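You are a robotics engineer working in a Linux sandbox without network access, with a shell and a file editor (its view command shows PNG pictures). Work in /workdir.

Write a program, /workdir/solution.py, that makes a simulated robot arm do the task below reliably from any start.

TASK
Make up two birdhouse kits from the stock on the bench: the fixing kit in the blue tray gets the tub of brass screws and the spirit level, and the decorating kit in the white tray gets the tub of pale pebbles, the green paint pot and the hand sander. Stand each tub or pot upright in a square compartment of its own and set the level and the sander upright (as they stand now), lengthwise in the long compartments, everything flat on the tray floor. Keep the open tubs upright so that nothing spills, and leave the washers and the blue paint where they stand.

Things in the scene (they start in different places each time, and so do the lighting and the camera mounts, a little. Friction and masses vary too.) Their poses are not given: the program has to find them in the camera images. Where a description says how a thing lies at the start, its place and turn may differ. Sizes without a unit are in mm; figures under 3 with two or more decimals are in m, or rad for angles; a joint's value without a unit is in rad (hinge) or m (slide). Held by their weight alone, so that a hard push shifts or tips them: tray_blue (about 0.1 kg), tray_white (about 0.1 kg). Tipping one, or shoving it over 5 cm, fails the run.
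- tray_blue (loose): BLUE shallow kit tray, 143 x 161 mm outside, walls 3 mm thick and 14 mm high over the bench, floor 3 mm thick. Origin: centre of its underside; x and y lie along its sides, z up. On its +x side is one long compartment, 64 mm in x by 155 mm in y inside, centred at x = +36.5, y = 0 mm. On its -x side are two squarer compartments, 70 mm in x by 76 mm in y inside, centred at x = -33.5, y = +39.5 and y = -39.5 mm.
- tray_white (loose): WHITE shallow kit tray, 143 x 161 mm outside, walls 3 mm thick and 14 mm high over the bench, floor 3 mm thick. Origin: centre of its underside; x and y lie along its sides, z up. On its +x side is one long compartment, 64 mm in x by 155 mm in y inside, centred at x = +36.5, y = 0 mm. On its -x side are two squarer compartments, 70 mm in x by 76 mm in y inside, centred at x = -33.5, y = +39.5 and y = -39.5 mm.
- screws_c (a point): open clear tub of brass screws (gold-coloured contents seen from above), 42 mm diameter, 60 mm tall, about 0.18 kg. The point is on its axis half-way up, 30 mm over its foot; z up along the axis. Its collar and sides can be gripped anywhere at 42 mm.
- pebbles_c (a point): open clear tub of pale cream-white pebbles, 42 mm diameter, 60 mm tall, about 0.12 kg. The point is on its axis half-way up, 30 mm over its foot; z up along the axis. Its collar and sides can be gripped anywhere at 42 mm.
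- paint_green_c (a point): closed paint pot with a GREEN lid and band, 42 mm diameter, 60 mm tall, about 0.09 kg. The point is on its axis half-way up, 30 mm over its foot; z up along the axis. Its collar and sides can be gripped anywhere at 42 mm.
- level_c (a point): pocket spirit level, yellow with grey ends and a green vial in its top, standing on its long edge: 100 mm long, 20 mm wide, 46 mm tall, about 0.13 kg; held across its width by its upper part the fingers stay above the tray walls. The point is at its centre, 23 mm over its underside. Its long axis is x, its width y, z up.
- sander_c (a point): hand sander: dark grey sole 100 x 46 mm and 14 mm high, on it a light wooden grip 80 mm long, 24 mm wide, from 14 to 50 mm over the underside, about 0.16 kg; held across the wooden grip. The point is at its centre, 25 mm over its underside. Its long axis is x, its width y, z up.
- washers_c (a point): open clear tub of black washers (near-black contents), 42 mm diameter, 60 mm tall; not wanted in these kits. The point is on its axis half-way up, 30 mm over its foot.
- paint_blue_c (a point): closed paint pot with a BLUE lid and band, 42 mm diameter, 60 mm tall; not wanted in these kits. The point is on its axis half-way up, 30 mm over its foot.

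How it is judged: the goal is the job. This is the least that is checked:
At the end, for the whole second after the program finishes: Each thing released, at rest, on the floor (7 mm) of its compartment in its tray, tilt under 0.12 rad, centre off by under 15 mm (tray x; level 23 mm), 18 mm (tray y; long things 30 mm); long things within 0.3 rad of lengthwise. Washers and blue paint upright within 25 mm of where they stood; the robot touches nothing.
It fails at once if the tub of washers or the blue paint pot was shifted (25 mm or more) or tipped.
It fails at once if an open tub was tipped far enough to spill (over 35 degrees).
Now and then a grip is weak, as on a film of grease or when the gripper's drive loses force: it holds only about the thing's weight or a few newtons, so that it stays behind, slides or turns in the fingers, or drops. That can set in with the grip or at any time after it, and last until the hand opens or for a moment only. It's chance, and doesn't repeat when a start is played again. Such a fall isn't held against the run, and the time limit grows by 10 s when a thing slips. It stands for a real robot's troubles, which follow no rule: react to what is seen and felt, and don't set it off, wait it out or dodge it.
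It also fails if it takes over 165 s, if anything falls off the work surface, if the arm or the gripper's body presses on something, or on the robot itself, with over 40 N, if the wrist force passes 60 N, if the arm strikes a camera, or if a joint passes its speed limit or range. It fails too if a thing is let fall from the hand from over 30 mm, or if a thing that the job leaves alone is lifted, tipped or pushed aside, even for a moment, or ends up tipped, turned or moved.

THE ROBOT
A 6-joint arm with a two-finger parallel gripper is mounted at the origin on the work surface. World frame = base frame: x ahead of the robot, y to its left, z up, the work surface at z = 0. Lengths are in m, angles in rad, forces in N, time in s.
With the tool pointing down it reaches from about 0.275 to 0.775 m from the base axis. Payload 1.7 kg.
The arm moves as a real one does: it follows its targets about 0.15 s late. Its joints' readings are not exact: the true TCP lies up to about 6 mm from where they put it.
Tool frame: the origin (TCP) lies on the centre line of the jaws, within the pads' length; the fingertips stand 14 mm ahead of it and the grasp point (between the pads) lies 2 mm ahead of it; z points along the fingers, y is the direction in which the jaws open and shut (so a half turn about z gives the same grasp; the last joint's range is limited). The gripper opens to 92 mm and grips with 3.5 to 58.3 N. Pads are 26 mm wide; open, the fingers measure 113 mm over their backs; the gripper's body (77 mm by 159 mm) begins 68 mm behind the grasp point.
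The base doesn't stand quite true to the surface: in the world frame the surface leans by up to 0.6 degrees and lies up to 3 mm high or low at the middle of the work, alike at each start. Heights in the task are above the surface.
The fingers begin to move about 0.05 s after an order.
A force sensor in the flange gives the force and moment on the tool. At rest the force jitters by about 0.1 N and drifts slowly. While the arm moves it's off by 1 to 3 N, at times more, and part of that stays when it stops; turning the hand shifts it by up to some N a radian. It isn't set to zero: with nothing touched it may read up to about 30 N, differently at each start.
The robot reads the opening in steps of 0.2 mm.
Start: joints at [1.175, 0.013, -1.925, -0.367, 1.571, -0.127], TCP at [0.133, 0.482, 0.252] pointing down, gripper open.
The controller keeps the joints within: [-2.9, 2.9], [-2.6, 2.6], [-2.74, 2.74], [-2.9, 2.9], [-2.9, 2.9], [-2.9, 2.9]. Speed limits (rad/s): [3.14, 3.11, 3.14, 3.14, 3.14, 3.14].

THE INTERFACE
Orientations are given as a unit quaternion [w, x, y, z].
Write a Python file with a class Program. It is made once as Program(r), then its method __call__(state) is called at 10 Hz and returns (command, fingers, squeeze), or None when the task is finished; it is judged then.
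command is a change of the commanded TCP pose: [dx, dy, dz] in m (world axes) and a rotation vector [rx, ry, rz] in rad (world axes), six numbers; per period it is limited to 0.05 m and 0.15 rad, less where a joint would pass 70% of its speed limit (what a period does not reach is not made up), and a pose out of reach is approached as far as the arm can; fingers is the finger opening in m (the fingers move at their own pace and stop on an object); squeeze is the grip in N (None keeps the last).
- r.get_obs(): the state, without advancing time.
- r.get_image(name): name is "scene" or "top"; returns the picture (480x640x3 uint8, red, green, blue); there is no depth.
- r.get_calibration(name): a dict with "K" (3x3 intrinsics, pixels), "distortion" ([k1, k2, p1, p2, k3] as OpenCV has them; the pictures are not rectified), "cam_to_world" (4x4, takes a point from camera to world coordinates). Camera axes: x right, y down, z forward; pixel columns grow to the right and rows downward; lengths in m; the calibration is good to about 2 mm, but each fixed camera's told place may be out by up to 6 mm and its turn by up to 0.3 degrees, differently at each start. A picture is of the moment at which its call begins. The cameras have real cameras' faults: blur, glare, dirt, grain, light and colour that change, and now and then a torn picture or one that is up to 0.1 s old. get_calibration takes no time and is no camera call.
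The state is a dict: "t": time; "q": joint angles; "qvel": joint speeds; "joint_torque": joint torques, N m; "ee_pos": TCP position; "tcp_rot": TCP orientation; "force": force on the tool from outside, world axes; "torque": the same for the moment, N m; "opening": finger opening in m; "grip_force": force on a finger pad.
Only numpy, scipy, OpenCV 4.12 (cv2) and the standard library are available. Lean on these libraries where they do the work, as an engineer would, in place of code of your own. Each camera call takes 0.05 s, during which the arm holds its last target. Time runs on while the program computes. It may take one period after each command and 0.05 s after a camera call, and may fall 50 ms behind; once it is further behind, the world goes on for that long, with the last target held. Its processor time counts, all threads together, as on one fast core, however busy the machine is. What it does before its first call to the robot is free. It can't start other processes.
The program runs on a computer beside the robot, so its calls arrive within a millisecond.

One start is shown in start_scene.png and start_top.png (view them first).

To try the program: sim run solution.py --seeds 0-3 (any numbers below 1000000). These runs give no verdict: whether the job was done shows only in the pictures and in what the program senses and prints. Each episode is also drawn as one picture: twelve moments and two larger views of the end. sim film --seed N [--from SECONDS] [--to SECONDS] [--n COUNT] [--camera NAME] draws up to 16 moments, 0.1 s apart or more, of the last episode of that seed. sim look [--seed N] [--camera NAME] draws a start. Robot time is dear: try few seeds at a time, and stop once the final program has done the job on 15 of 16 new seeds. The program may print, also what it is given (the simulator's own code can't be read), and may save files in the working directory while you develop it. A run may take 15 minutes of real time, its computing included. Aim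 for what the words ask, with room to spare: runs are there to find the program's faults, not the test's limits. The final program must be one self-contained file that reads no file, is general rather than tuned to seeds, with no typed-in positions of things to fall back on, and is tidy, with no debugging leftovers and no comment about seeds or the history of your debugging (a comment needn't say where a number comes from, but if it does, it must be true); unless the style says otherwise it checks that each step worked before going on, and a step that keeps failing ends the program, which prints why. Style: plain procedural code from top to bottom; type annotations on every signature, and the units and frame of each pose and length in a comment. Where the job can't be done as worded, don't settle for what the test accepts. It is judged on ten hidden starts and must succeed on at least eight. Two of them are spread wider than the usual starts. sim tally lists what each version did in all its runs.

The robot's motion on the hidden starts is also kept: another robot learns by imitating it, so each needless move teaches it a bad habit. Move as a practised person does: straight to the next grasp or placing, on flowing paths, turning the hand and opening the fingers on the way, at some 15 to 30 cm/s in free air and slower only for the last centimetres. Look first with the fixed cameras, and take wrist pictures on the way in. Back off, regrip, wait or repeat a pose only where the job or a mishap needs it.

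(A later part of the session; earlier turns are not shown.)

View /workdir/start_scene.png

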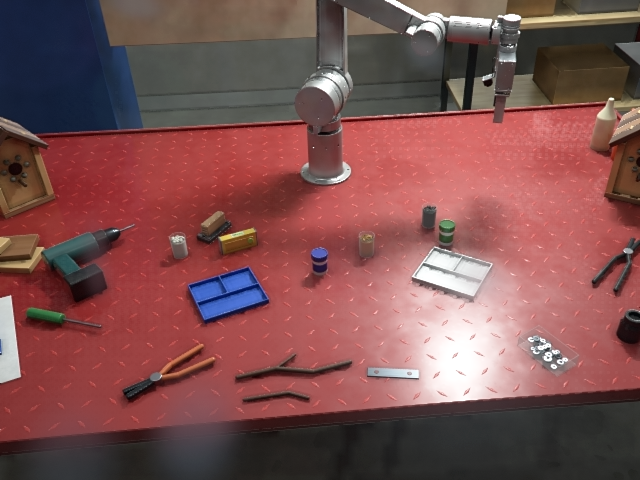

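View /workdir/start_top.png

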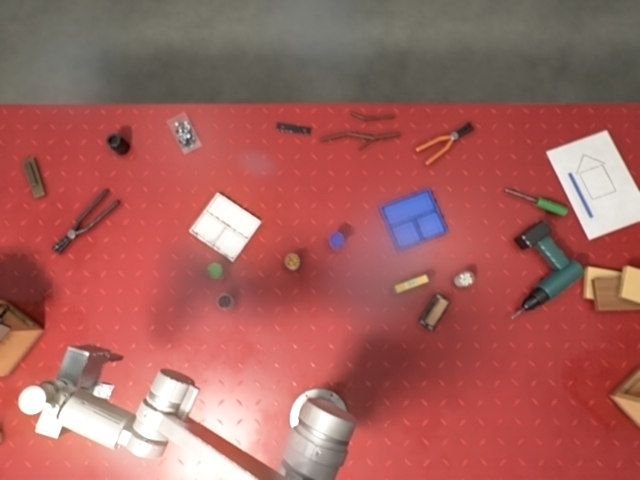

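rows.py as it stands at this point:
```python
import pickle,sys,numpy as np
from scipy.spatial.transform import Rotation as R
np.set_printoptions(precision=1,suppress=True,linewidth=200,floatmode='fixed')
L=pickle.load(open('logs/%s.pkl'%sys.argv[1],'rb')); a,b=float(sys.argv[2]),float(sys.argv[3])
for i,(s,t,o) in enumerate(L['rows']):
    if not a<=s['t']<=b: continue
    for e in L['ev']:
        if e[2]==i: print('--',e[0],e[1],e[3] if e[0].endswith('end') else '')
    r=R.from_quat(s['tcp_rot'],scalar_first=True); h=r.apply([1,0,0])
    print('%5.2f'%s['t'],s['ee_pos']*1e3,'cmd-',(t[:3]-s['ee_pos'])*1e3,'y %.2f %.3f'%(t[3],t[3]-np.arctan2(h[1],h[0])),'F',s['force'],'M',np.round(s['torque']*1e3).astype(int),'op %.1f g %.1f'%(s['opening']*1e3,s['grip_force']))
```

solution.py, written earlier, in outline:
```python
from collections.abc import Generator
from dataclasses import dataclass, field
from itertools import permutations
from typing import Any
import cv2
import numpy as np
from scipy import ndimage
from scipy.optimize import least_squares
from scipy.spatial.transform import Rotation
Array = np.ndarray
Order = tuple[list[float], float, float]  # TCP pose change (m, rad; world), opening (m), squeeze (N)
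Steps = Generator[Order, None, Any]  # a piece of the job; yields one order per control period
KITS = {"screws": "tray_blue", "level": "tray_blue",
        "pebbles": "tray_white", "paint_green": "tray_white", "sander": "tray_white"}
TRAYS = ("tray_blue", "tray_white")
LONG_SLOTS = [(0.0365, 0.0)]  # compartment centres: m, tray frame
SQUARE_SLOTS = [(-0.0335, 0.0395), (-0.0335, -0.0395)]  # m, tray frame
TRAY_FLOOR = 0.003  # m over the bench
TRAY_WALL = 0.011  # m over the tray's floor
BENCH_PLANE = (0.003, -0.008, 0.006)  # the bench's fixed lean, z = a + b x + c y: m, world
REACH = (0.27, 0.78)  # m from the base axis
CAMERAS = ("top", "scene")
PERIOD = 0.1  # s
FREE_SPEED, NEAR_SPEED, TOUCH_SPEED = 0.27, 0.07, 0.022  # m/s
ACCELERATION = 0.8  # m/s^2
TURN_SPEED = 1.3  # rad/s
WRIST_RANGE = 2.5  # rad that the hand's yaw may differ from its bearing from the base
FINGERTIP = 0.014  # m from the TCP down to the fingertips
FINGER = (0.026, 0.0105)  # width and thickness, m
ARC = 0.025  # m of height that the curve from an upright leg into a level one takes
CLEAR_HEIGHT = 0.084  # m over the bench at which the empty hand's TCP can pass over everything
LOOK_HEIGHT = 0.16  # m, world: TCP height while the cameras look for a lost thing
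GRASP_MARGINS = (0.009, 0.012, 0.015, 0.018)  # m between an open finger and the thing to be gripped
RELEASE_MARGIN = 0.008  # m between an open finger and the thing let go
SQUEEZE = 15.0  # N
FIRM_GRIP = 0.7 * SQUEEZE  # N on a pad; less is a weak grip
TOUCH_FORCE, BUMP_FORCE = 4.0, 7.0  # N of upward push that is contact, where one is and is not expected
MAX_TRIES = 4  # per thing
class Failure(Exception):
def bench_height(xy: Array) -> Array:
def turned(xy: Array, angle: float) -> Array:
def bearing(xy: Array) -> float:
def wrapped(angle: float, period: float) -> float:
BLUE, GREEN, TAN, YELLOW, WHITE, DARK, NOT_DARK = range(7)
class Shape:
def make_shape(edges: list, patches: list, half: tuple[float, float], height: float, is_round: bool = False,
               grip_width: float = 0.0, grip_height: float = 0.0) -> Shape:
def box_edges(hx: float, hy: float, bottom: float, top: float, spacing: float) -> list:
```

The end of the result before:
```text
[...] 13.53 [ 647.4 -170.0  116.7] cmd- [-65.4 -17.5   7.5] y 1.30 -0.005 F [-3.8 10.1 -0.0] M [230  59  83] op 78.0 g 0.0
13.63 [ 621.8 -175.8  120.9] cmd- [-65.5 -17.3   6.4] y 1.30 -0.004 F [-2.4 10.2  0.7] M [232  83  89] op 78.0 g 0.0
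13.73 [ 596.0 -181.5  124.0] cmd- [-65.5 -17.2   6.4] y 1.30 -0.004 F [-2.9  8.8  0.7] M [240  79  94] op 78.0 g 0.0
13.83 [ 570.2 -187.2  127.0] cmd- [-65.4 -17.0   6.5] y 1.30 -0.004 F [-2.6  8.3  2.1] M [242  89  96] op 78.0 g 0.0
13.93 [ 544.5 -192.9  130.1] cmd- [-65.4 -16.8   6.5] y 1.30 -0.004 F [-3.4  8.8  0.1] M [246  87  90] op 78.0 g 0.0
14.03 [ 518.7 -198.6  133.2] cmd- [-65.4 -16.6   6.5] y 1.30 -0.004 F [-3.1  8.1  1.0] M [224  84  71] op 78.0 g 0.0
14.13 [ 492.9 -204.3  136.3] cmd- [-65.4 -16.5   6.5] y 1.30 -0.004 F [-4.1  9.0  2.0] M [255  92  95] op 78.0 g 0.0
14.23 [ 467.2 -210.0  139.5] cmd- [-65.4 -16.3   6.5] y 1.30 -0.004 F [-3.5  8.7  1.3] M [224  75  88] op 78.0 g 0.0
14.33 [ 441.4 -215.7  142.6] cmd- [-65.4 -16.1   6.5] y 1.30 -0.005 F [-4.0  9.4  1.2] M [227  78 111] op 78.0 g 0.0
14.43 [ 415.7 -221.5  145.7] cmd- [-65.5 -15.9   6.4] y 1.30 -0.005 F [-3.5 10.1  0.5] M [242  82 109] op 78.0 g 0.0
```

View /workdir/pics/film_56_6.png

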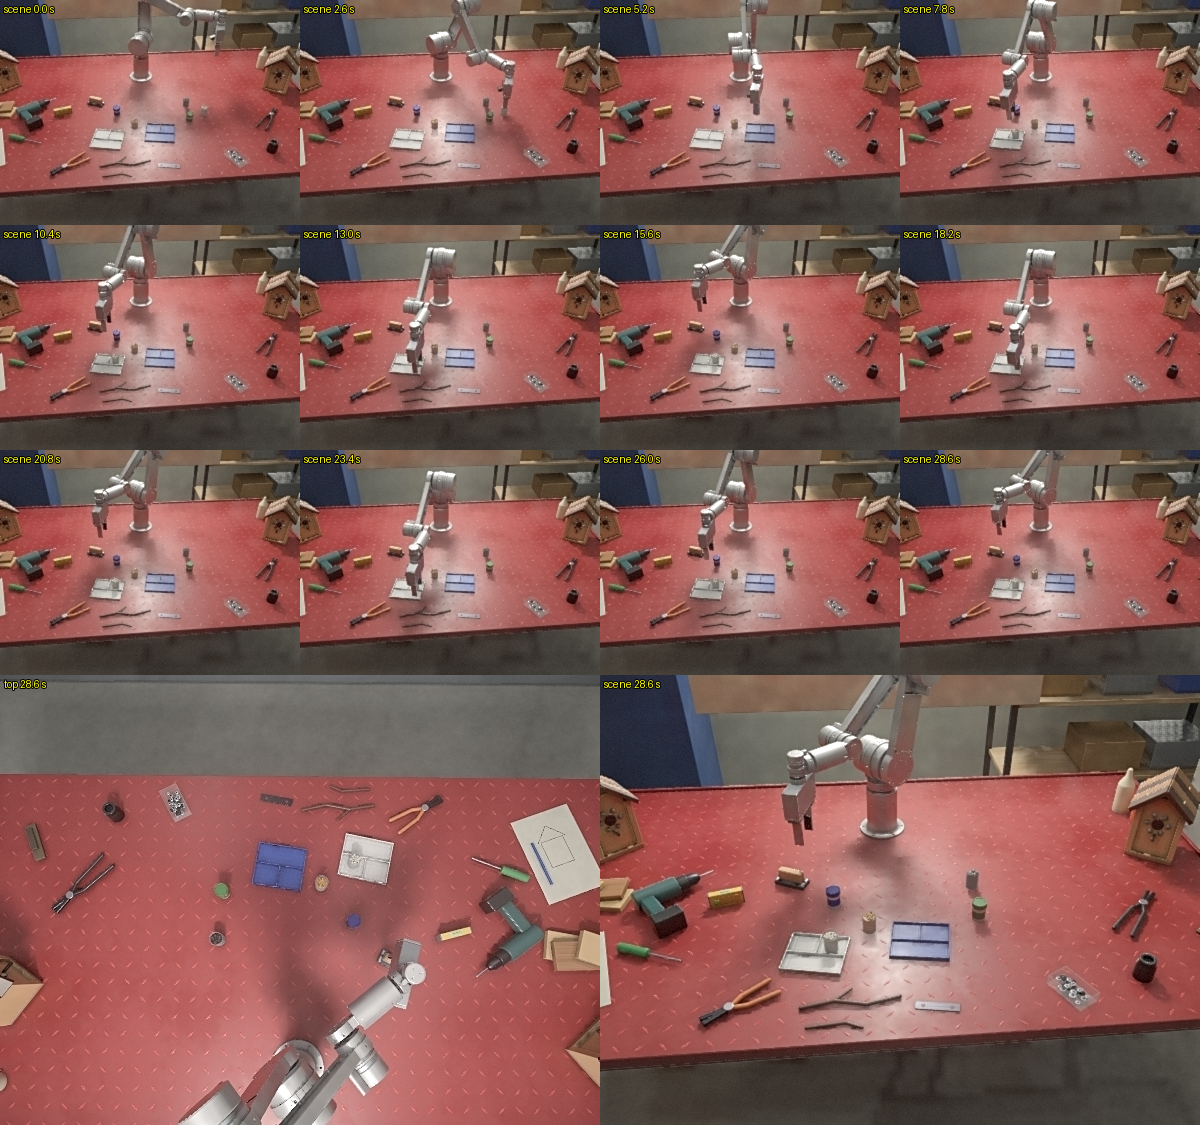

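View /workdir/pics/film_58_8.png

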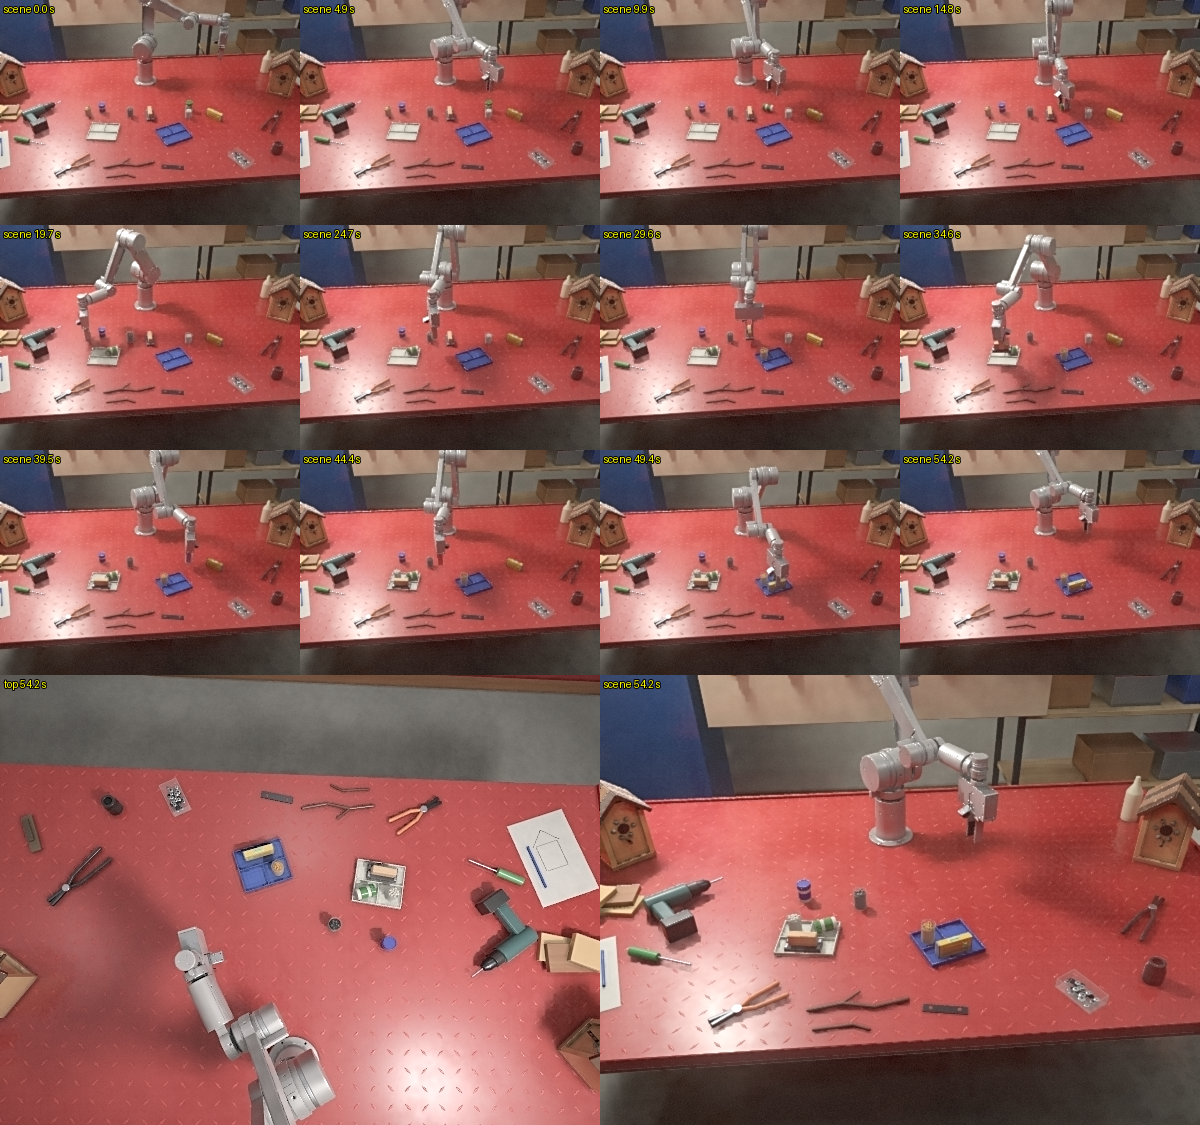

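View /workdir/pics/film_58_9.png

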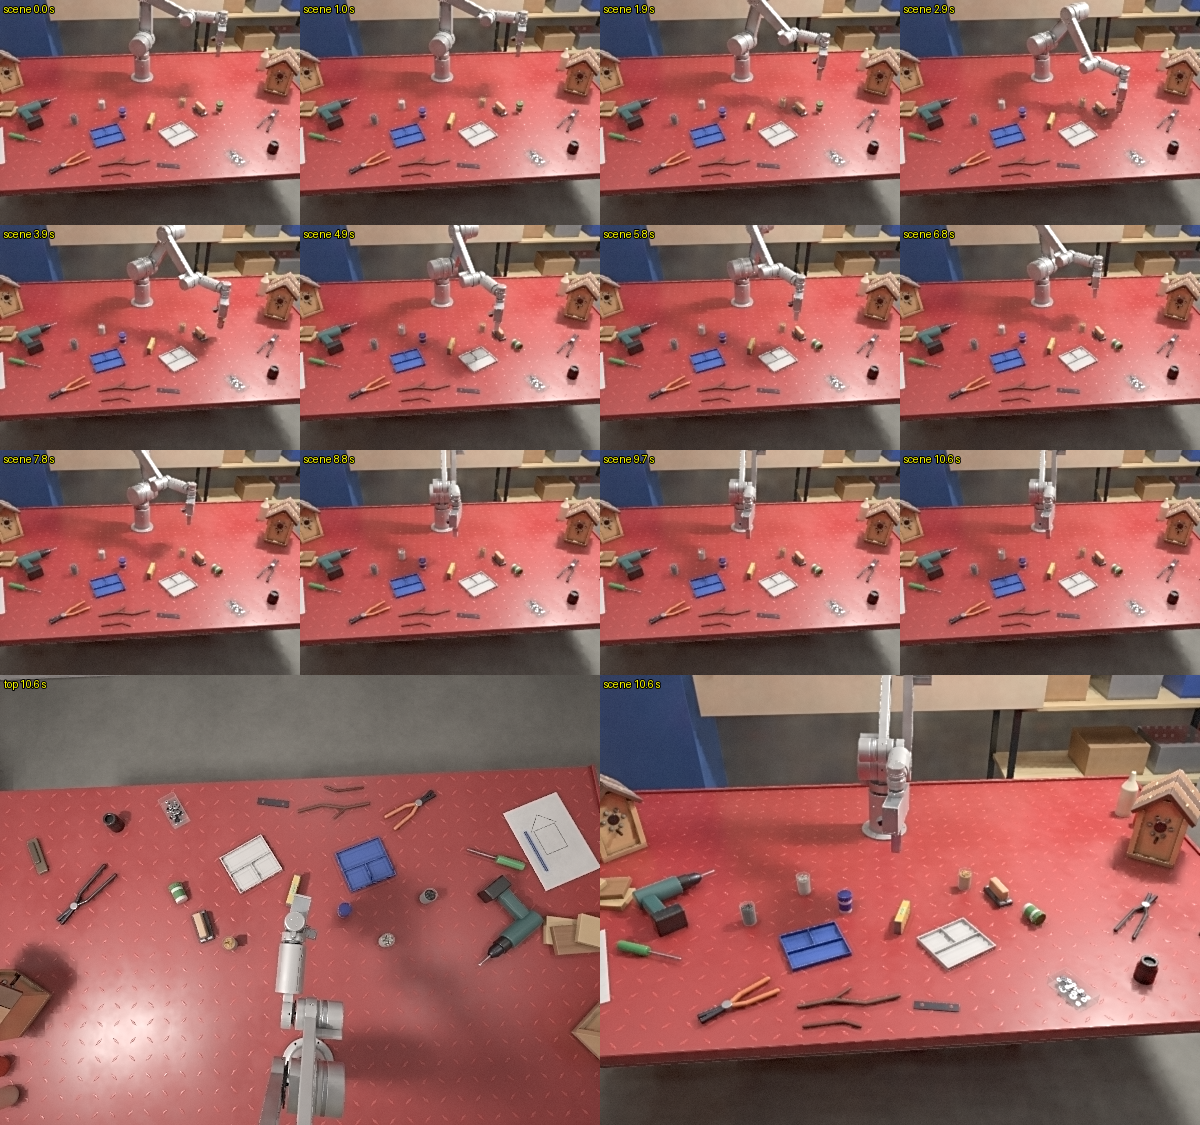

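```bash
cd /workdir; sim film --seed 9 --from 4.0 --to 4.8 --n 9; sim film --seed 8 --from 6.8 --to 7.6 --n 9; python3 rows.py 220403_10393 3.8 4.6 | cut -c1-150;  python3 rows.py 220465_10392 6.7 7.4 | cut -c1-150; python3 rows.py 220465_10392 19.9 20.8 | cut -c1-150; python3 rows.py 220367_6254 30.5 33.6 | cut -c1-150
```

```text
picture: /workdir/pics/part_0_9.png
picture: /workdir/pics/part_1_8.png
 3.83 [436.0 439.4  87.4] cmd- [ 15.8 -26.8  29.9] y 1.30 -0.001 F [-4.0 -2.0 -6.5] M [114 -90   8] op 41.7 g 15.0
 3.92 [438.8 436.1 104.3] cmd- [ 26.0 -46.2  16.1] y 1.30 -0.005 F [-4.8 -1.4 -5.7] M [142 -16   3] op 41.7 g 15.0
 4.03 [447.9 423.5 115.7] cmd- [ 30.0 -56.4   5.7] y 1.30 -0.006 F [-4.1 -0.9 -5.4] M [133 -86 -10] op 41.7 g 15.0
 4.12 [459.6 402.7 120.4] cmd- [ 31.5 -58.4   1.0] y 1.30 -0.004 F [-3.7 -2.5 -5.5] M [ 65 -88  15] op 41.7 g 15.0
 4.22 [472.3 379.8 122.0] cmd- [ 32.0 -58.3  -0.6] y 1.30 -0.003 F [-2.8 -2.1 -4.9] M [  79 -102   -4] op 43.2 g 0.0
 4.33 [485.0 356.7 122.1] cmd- [ 32.4 -57.9  -0.6] y 1.30 -0.003 F [-4.0 -1.5 -4.7] M [ 61 -90   2] op 43.9 g 0.0
 4.42 [498.2 333.8 122.0] cmd- [ 32.5 -57.9  -0.5] y 1.30 -0.002 F [-3.2 -1.5 -5.6] M [  75 -118    1] op 38.1 g 0.0
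-- place_end paint_green False
 4.53 [511.3 311.0 121.9] cmd- [ 19.3 -35.1   5.0] y 1.30 -0.002 F [-4.0 -2.1 -4.7] M [  67 -103  -14] op 15.0 g 0.0
 6.78 [393.2 230.5 118.3] cmd- [ 19.5 -58.4  12.1] y 2.10 -0.007 F [2.3 1.1 5.8] M [-14  64  51] op 41.7 g 15.0
 6.88 [401.0 211.2 126.4] cmd- [ 19.7 -64.2   4.2] y 2.10 -0.007 F [ 1.8 -0.7  5.8] M [-59   3  57] op 41.7 g 15.0
 6.97 [408.7 187.2 129.6] cmd- [ 19.9 -65.2   1.0] y 2.10 -0.006 F [ 2.7 -0.2  6.0] M [-93  27  37] op 43.2 g 0.0
 7.08 [416.6 162.1 130.5] cmd- [ 20.0 -65.3   0.1] y 2.10 -0.005 F [3.7 0.4 5.0] M [-108    9   33] op 43.9 g 0.0
 7.17 [424.5 137.0 130.5] cmd- [ 20.0 -65.3   0.2] y 2.10 -0.005 F [3.0 0.1 6.3] M [-80   7  49] op 38.1 g 0.0
-- place_end paint_green False
 7.28 [431.7 111.9 130.3] cmd- [ 12.8 -40.2   5.0] y 2.10 -0.005 F [ 3.4 -0.3  4.2] M [-100   25   55] op 15.0 g 0.0
 7.38 [438.9  88.0 131.1] cmd- [  2.0 -12.2   4.7] y 2.10 -0.002 F [ 2.8 -1.2  4.3] M [-213  -14   50] op 1.8 g 0.0
19.93 [ 388.8 -369.3   36.1] cmd- [-0.1 -0.5 -1.5] y 1.70 -0.001 F [ 1.2 -0.1  6.0] M [-88  66   8] op 72.3 g 0.0
20.02 [ 388.9 -369.4   35.9] cmd- [-0.3 -0.4 -1.2] y 1.70 -0.001 F [2.3 0.1 5.9] M [ -38 -132   17] op 49.0 g 0.3
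-- pick_end screws True
-- place screws 
20.12 [ 388.9 -369.5   35.9] cmd- [-0.2 -0.3  4.5] y 1.70 -0.000 F [0.8 0.4 7.5] M [ -2 137   1] op 41.7 g 15.0
20.23 [ 388.9 -369.6   35.9] cmd- [-0.3 -0.2 17.9] y 1.70 -0.000 F [0.7 0.8 8.5] M [ 42 220  21] op 41.7 g 15.0
20.32 [ 388.2 -368.7   36.3] cmd- [ 0.5 -1.1 38.4] y 1.70 -0.000 F [ 1.5 -1.0  4.5] M [-116   15   14] op 41.7 g 10.2
20.43 [ 387.8 -368.2   44.9] cmd- [ 0.9 -1.6 53.0] y 1.70 -0.000 F [0.5 0.2 3.8] M [-90  96  29] op 41.7 g 9.9
20.52 [ 387.6 -367.9   62.0] cmd- [ 2.4  0.8 51.4] y 1.70 -0.000 F [0.6 0.2 3.1] M [-82   6  11] op 41.6 g 9.9
-- place_end screws False
20.62 [ 387.7 -368.1   83.9] cmd- [2.3 1.0 5.0] y 1.70 0.000 F [ 1.7 -0.5  5.7] M [-97  66  28] op 15.2 g 0.0
20.73 [ 388.9 -369.5  104.4] cmd- [  1.1   2.4 -10.3] y 1.70 0.003 F [ 1.2 -0.1  7.4] M [-55  59  27] op 1.8 g 0.0
30.56 [ 564.0 -127.3  133.4] cmd- [ 9.0 69.2  0.2] y -2.11 0.191 F [-0.9 -7.6 -0.5] M [-240   57  -14] op 24.3 g 14.7
30.66 [ 567.6 -100.8  133.4] cmd- [ 8.8 69.3  0.1] y -2.03 0.194 F [ 0.2 -6.9 -0.6] M [-220   40  -37] op 24.3 g 14.7
30.76 [571.1 -74.3 133.5] cmd- [ 8.6 69.3  0.1] y -1.96 0.196 F [-1.7 -8.2 -0.9] M [-218   15  -18] op 24.3 g 14.7
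30.86 [574.0 -47.7 133.5] cmd- [ 9.2 69.2  0.1] y -1.88 0.197 F [-1.5 -9.3 -0.2] M [-213   67  -50] op 24.3 g 14.7
30.96 [577.8 -21.2 135.3] cmd- [ 8.8 69.3 -1.8] y -1.81 0.196 F [-0.6 -8.7 -1.8] M [-226   60  -48] op 24.3 g 14.7
31.06 [581.9   5.2 136.5] cmd- [ 8.1 69.5 -2.9] y -1.73 0.194 F [-0.1 -8.4 -0.8] M [-246   45  -48] op 24.3 g 14.7
31.16 [585.5  31.7 136.4] cmd- [ 8.0 69.5 -2.8] y -1.66 0.191 F [-0.8 -7.9 -0.2] M [-217   28  -48] op 24.3 g 14.7
31.26 [589.0  58.1 136.3] cmd- [ 7.8 69.5 -2.7] y -1.59 0.187 F [-2.0 -8.4 -0.8] M [-220   42  -57] op 24.3 g 14.7
31.36 [592.6  84.6 136.3] cmd- [ 7.6 69.6 -2.8] y -1.52 0.182 F [-0.9 -9.0 -1.4] M [-232   41  -71] op 24.3 g 14.7
31.46 [596.2 111.1 136.4] cmd- [ 7.5 69.6 -2.8] y -1.46 0.176 F [-0.7 -7.8 -1.0] M [-242   34  -78] op 24.3 g 14.7
31.56 [599.8 137.6 136.4] cmd- [ 7.3 69.7 -2.9] y -1.40 0.168 F [-0.5 -8.2 -1.1] M [-261   21  -73] op 24.3 g 14.7
31.66 [603.4 164.1 136.5] cmd- [ 7.1 69.7 -3.1] y -1.34 0.159 F [-1.8 -8.4 -0.7] M [-236   27  -90] op 24.3 g 14.7
31.76 [607.0 190.6 136.5] cmd- [ 6.9 69.7 -4.7] y -1.29 0.149 F [-0.6 -8.9 -0.7] M [-247   12  -98] op 24.3 g 14.7
31.86 [610.6 217.1 136.5] cmd- [ 6.6 69.0 -9.0] y -1.24 0.137 F [-1.0 -8.5 -1.7] M [-227   29 -104] op 24.3 g 14.7
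31.96 [614.4 243.7 135.9] cmd- [  5.2  60.9 -17.1] y -1.21 0.116 F [-0.5 -7.5 -1.7] M [-249   -1 -100] op 24.3 g 14.7
32.06 [618.1 269.6 133.2] cmd- [  2.0  39.8 -28.5] y -1.19 0.086 F [-0.7 -8.8 -0.4] M [-192   -2  -99] op 24.3 g 14.7
32.16 [621.2 291.2 126.8] cmd- [ -1.1  18.2 -43.1] y -1.19 0.046 F [-0.9 -7.2 -1.2] M [ -99  -45 -122] op 24.3 g 14.7
32.26 [621.9 302.4 114.2] cmd- [ -1.7   7.0 -48.0] y -1.19 0.020 F [-0.5 -8.2 -1.0] M [-172   25 -109] op 24.3 g 14.7
32.36 [622.9 305.8  97.6] cmd- [ -2.7   3.6 -41.1] y -1.19 0.011 F [-1.1 -8.3 -0.7] M [-192    1 -103] op 24.3 g 14.7
32.46 [623.3 306.1  79.4] cmd- [ -3.1   3.2 -28.5] y -1.19 0.009 F [-0.4 -8.1 -0.5] M [-207  -18 -102] op 24.3 g 14.7
32.56 [622.4 306.0  64.5] cmd- [ -2.2   3.4 -17.8] y -1.19 0.008 F [-0.8 -8.0 -2.5] M [-255    0 -102] op 24.3 g 14.7
32.66 [621.7 307.0  55.9] cmd- [ -1.6   2.3 -12.4] y -1.19 0.005 F [-0.7 -8.7 -0.5] M [-234   -7  -89] op 24.3 g 14.7
32.76 [621.5 308.3  51.0] cmd- [ -1.3   1.1 -10.1] y -1.19 0.003 F [-0.5 -8.9 -1.1] M [-234  -20 -120] op 24.3 g 14.7
32.86 [621.1 309.1  47.1] cmd- [-1.0  0.3 -8.4] y -1.19 0.002 F [-0.4 -8.8 -0.9] M [-241    5 -100] op 24.3 g 14.7
32.96 [620.8 309.4  43.8] cmd- [-0.7 -0.0 -7.3] y -1.19 0.001 F [-0.4 -8.4 -0.9] M [-254   -5  -96] op 24.3 g 14.7
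33.06 [620.8 309.6  41.4] cmd- [-0.7 -0.3  0.0] y -1.19 0.000 F [ -4.3 -10.4  13.0] M [-508  733  -77] op 24.1 g 14.8
33.16 [621.7 310.0  41.4] cmd- [-1.5 -0.7  0.0] y -1.19 0.000 F [ -3.5 -10.4  13.9] M [-431  952  -81] op 24.3 g 14.8
33.26 [621.2 309.8  40.8] cmd- [-1.1 -0.5  0.6] y -1.19 0.000 F [-0.2 -8.9  1.9] M [-230  -22 -100] op 30.0 g 0.0
-- place_end sander True
-- pick screws 
33.36 [620.3 309.5  39.9] cmd- [-0.1 -0.1  7.5] y -1.19 0.000 F [ 0.1 -8.6  0.7] M [-218  -12 -111] op 38.8 g 0.0
33.46 [619.9 309.3  39.7] cmd- [ 0.2  0.0 21.4] y -1.19 0.000 F [ 0.1 -8.6  0.4] M [-232   -1 -101] op 39.9 g 0.0
33.56 [619.5 309.2  43.2] cmd- [ 0.6  0.2 37.4] y -1.19 0.000 F [ 0.0 -8.7 -0.6] M [-220   -6  -97] op 39.9 g 0.0
```

View /workdir/pics/part_0_9.png

View /workdir/pics/part_1_8.png

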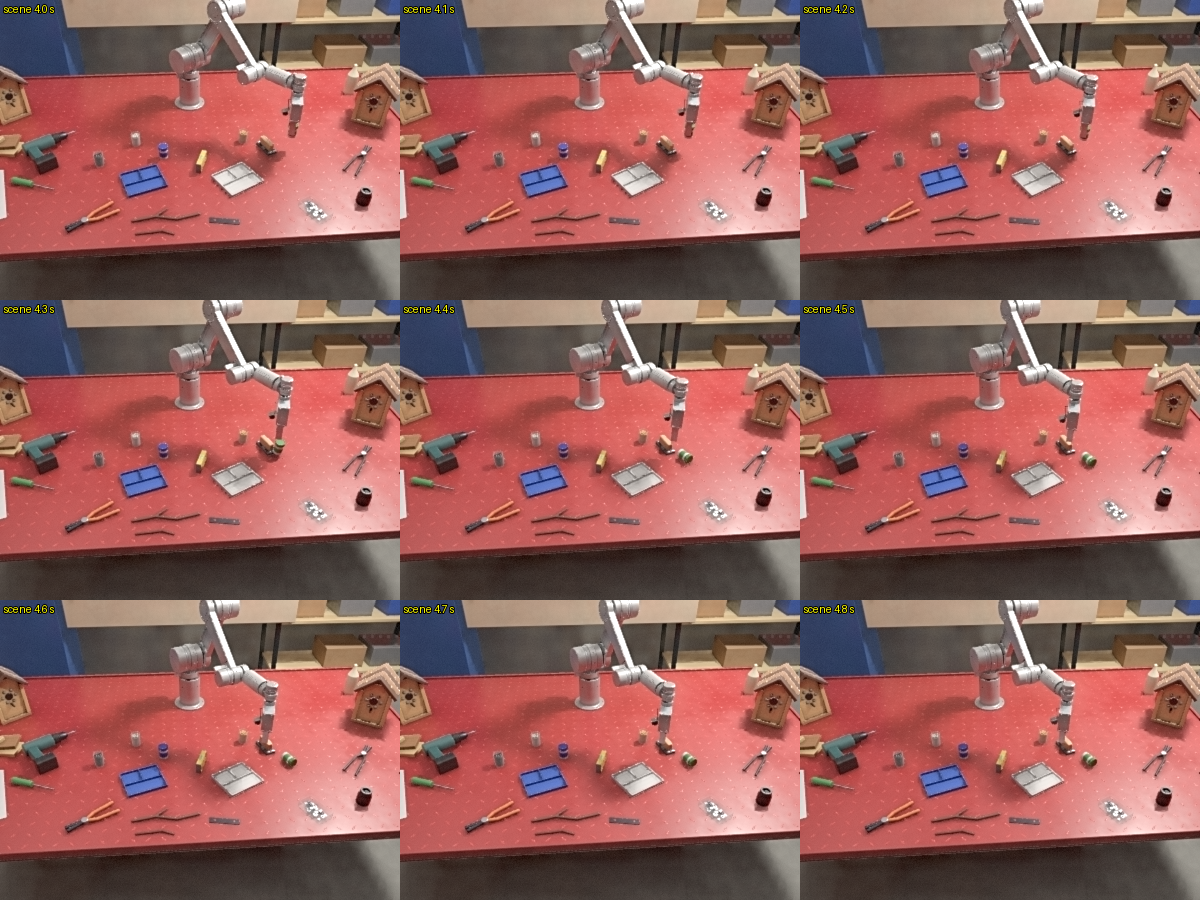

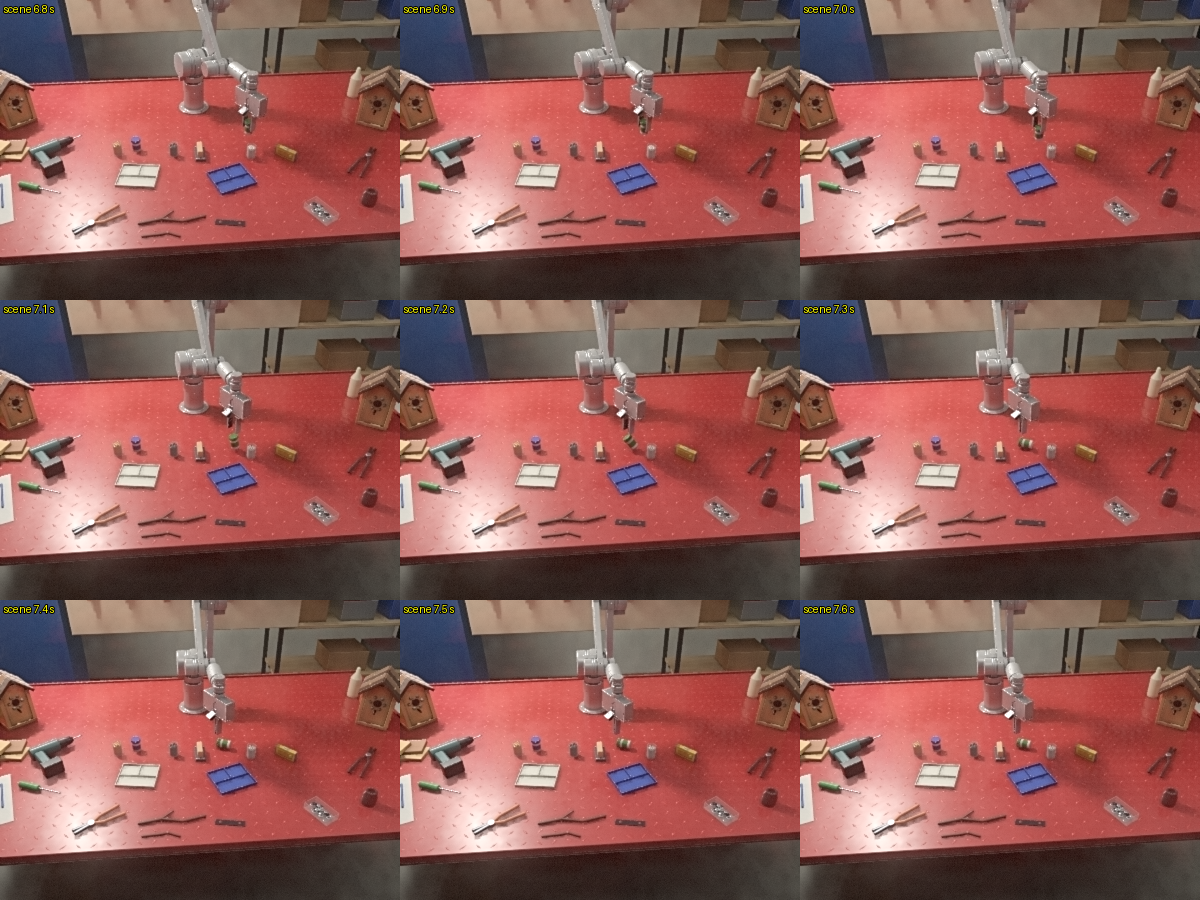

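```bash
cd /workdir; cat > t8.py <<'E'
import pickle,sys,itertools
from solution import *
np.set_printoptions(precision=3,suppress=True,linewidth=200)
def sets(L):
    pj=L['ev'][0][5]; out=[]
    for i,g in itertools.groupby(L['looks'],key=lambda x:x[0]):
        g=list(g); out.append((i,{n:make_view([x[2] for x in g if x[1]==n][:3],L['cal'][n],pj[n]) for n in CAMERAS if any(x[1]==n for x in g)},g))
    return out
if __name__=='__main__':
  for tag in('220350_6253','220367_6254','220465_10392','220403_10393'):
    L=pickle.load(open('logs/%s.pkl'%tag,'rb')); S=sets(L); print(tag)
    for i,V,g in S[1:]:
        e=[e for e in L['ev'] if e[0]=='place_end' and e[2]<i][-1]; n=e[1]; P=e[4]; vs=list(V.values()); v0=[S[0][1][k] for k in V]
        oth={k:p for k,p in P.items() if k!=n and k not in TRAYS}
        p=search(vs,n,oth,0,P[n],.2); p,sc=refine(vs,SHAPES[n],p,.008); q,sq=refine(vs,SHAPES[n],P[n],.016)
        print(' ',round(L['rows'][i][0]['t'],1),n,list(V),'found',(p-P[n])[:2],np.array([match(v,SHAPES[n],p[None])[0] for v in vs]),'before',np.array([match(v,SHAPES[n],p[None])[0] for v in v0]),'| local',(q-P[n])[:2],np.array([match(v,SHAPES[n],q[None])[0] for v in vs]),np.array([match(v,SHAPES[n],q[None])[0] for v in v0]),'start',np.array([match(v,SHAPES[n],L['ev'][0][3][n][None])[0] for v in v0]))
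E
python3 t8.py
```

```text
220350_6253
  9.0 pebbles ['top', 'scene'] found [0.069 0.014] [0.69  0.373] before [0.664 0.4  ] | local [-0.002 -0.002] [0.614 0.494] [0.437 0.301] start [0.912 0.626]
  14.9 pebbles ['top', 'scene'] found [0.07  0.015] [0.697 0.373] before [0.663 0.384] | local [-0.004 -0.002] [0.619 0.476] [0.442 0.27 ] start [0.912 0.626]
  20.9 pebbles ['top', 'scene'] found [0.069 0.014] [0.693 0.377] before [0.664 0.4  ] | local [-0.004 -0.002] [0.619 0.484] [0.442 0.27 ] start [0.912 0.626]
  26.8 pebbles ['top', 'scene'] found [0.07  0.015] [0.696 0.377] before [0.663 0.384] | local [-0.004 -0.002] [0.626 0.479] [0.442 0.27 ] start [0.912 0.626]
220367_6254
  12.1 pebbles ['top', 'scene'] found [-0.004 -0.002] [0.557 0.701] before [0.434 0.484] | local [-0.002 -0.002] [0.589 0.721] [0.418 0.448] start [0.922 0.964]
  21.6 level ['scene'] found [-0.047 -0.031] [0.891] before [0.85] | local [-0.02 -0.02] [0.557] [0.598] start [0.929]
  39.0 screws ['scene'] found [-0.04  -0.033] [0.951] before [0.88] | local [ 0.02 -0.02] [0.35] [0.359] start [0.936]
  44.6 screws ['top', 'scene'] found [-0.015 -0.007] [0.144 0.877] before [0.231 0.086] | local [-0.012 -0.007] [0.132 0.874] [0.209 0.085] start [0.831 0.936]
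220465_10392
  4.5 paint_green ['scene'] found [-0.001 -0.003] [0.808] before [0.746] | local [-0.001 -0.003] [0.808] [0.748] start [0.812]
  8.7 paint_green ['top', 'scene'] found [-0.053 -0.005] [0.733 0.346] before [0.022 0.049] | local [-0.008 -0.012] [0.145 0.427] [0.019 0.059] start [0.986 0.812]
  12.6 paint_green ['top', 'scene'] found [-0.057 -0.023] [0.662 0.362] before [0.025 0.036] | local [-0.018 -0.001] [0.12  0.443] [0.024 0.027] start [0.986 0.812]
  21.3 screws ['scene'] found [-0.008 -0.002] [0.833] before [0.726] | local [-0.008 -0.002] [0.833] [0.732] start [0.842]
  30.7 sander ['scene'] found [-0.024  0.068] [0.722] before [0.113] | local [-0.016  0.002] [0.15] [0.133] start [0.669]
  51.9 level ['top', 'scene'] found [-0.     0.001] [0.832 0.886] before [0.137 0.222] | local [0.001 0.001] [0.832 0.899] [0.155 0.194] start [0.905 0.894]
220403_10393
  5.0 paint_green ['scene'] found [0.058 0.07 ] [0.478] before [0.069] | local [-0.011 -0.007] [0.226] [0.149] start [0.798]
  6.9 paint_green ['top', 'scene'] found [0.031 0.08 ] [0.489 0.28 ] before [0.042 0.082] | local [-0.01  -0.008] [0.098 0.224] [0.096 0.152] start [0.755 0.798]
  9.0 paint_green ['top', 'scene'] found [0.031 0.08 ] [0.483 0.278] before [0.042 0.082] | local [-0.01  -0.007] [0.104 0.225] [0.097 0.148] start [0.755 0.798]
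```

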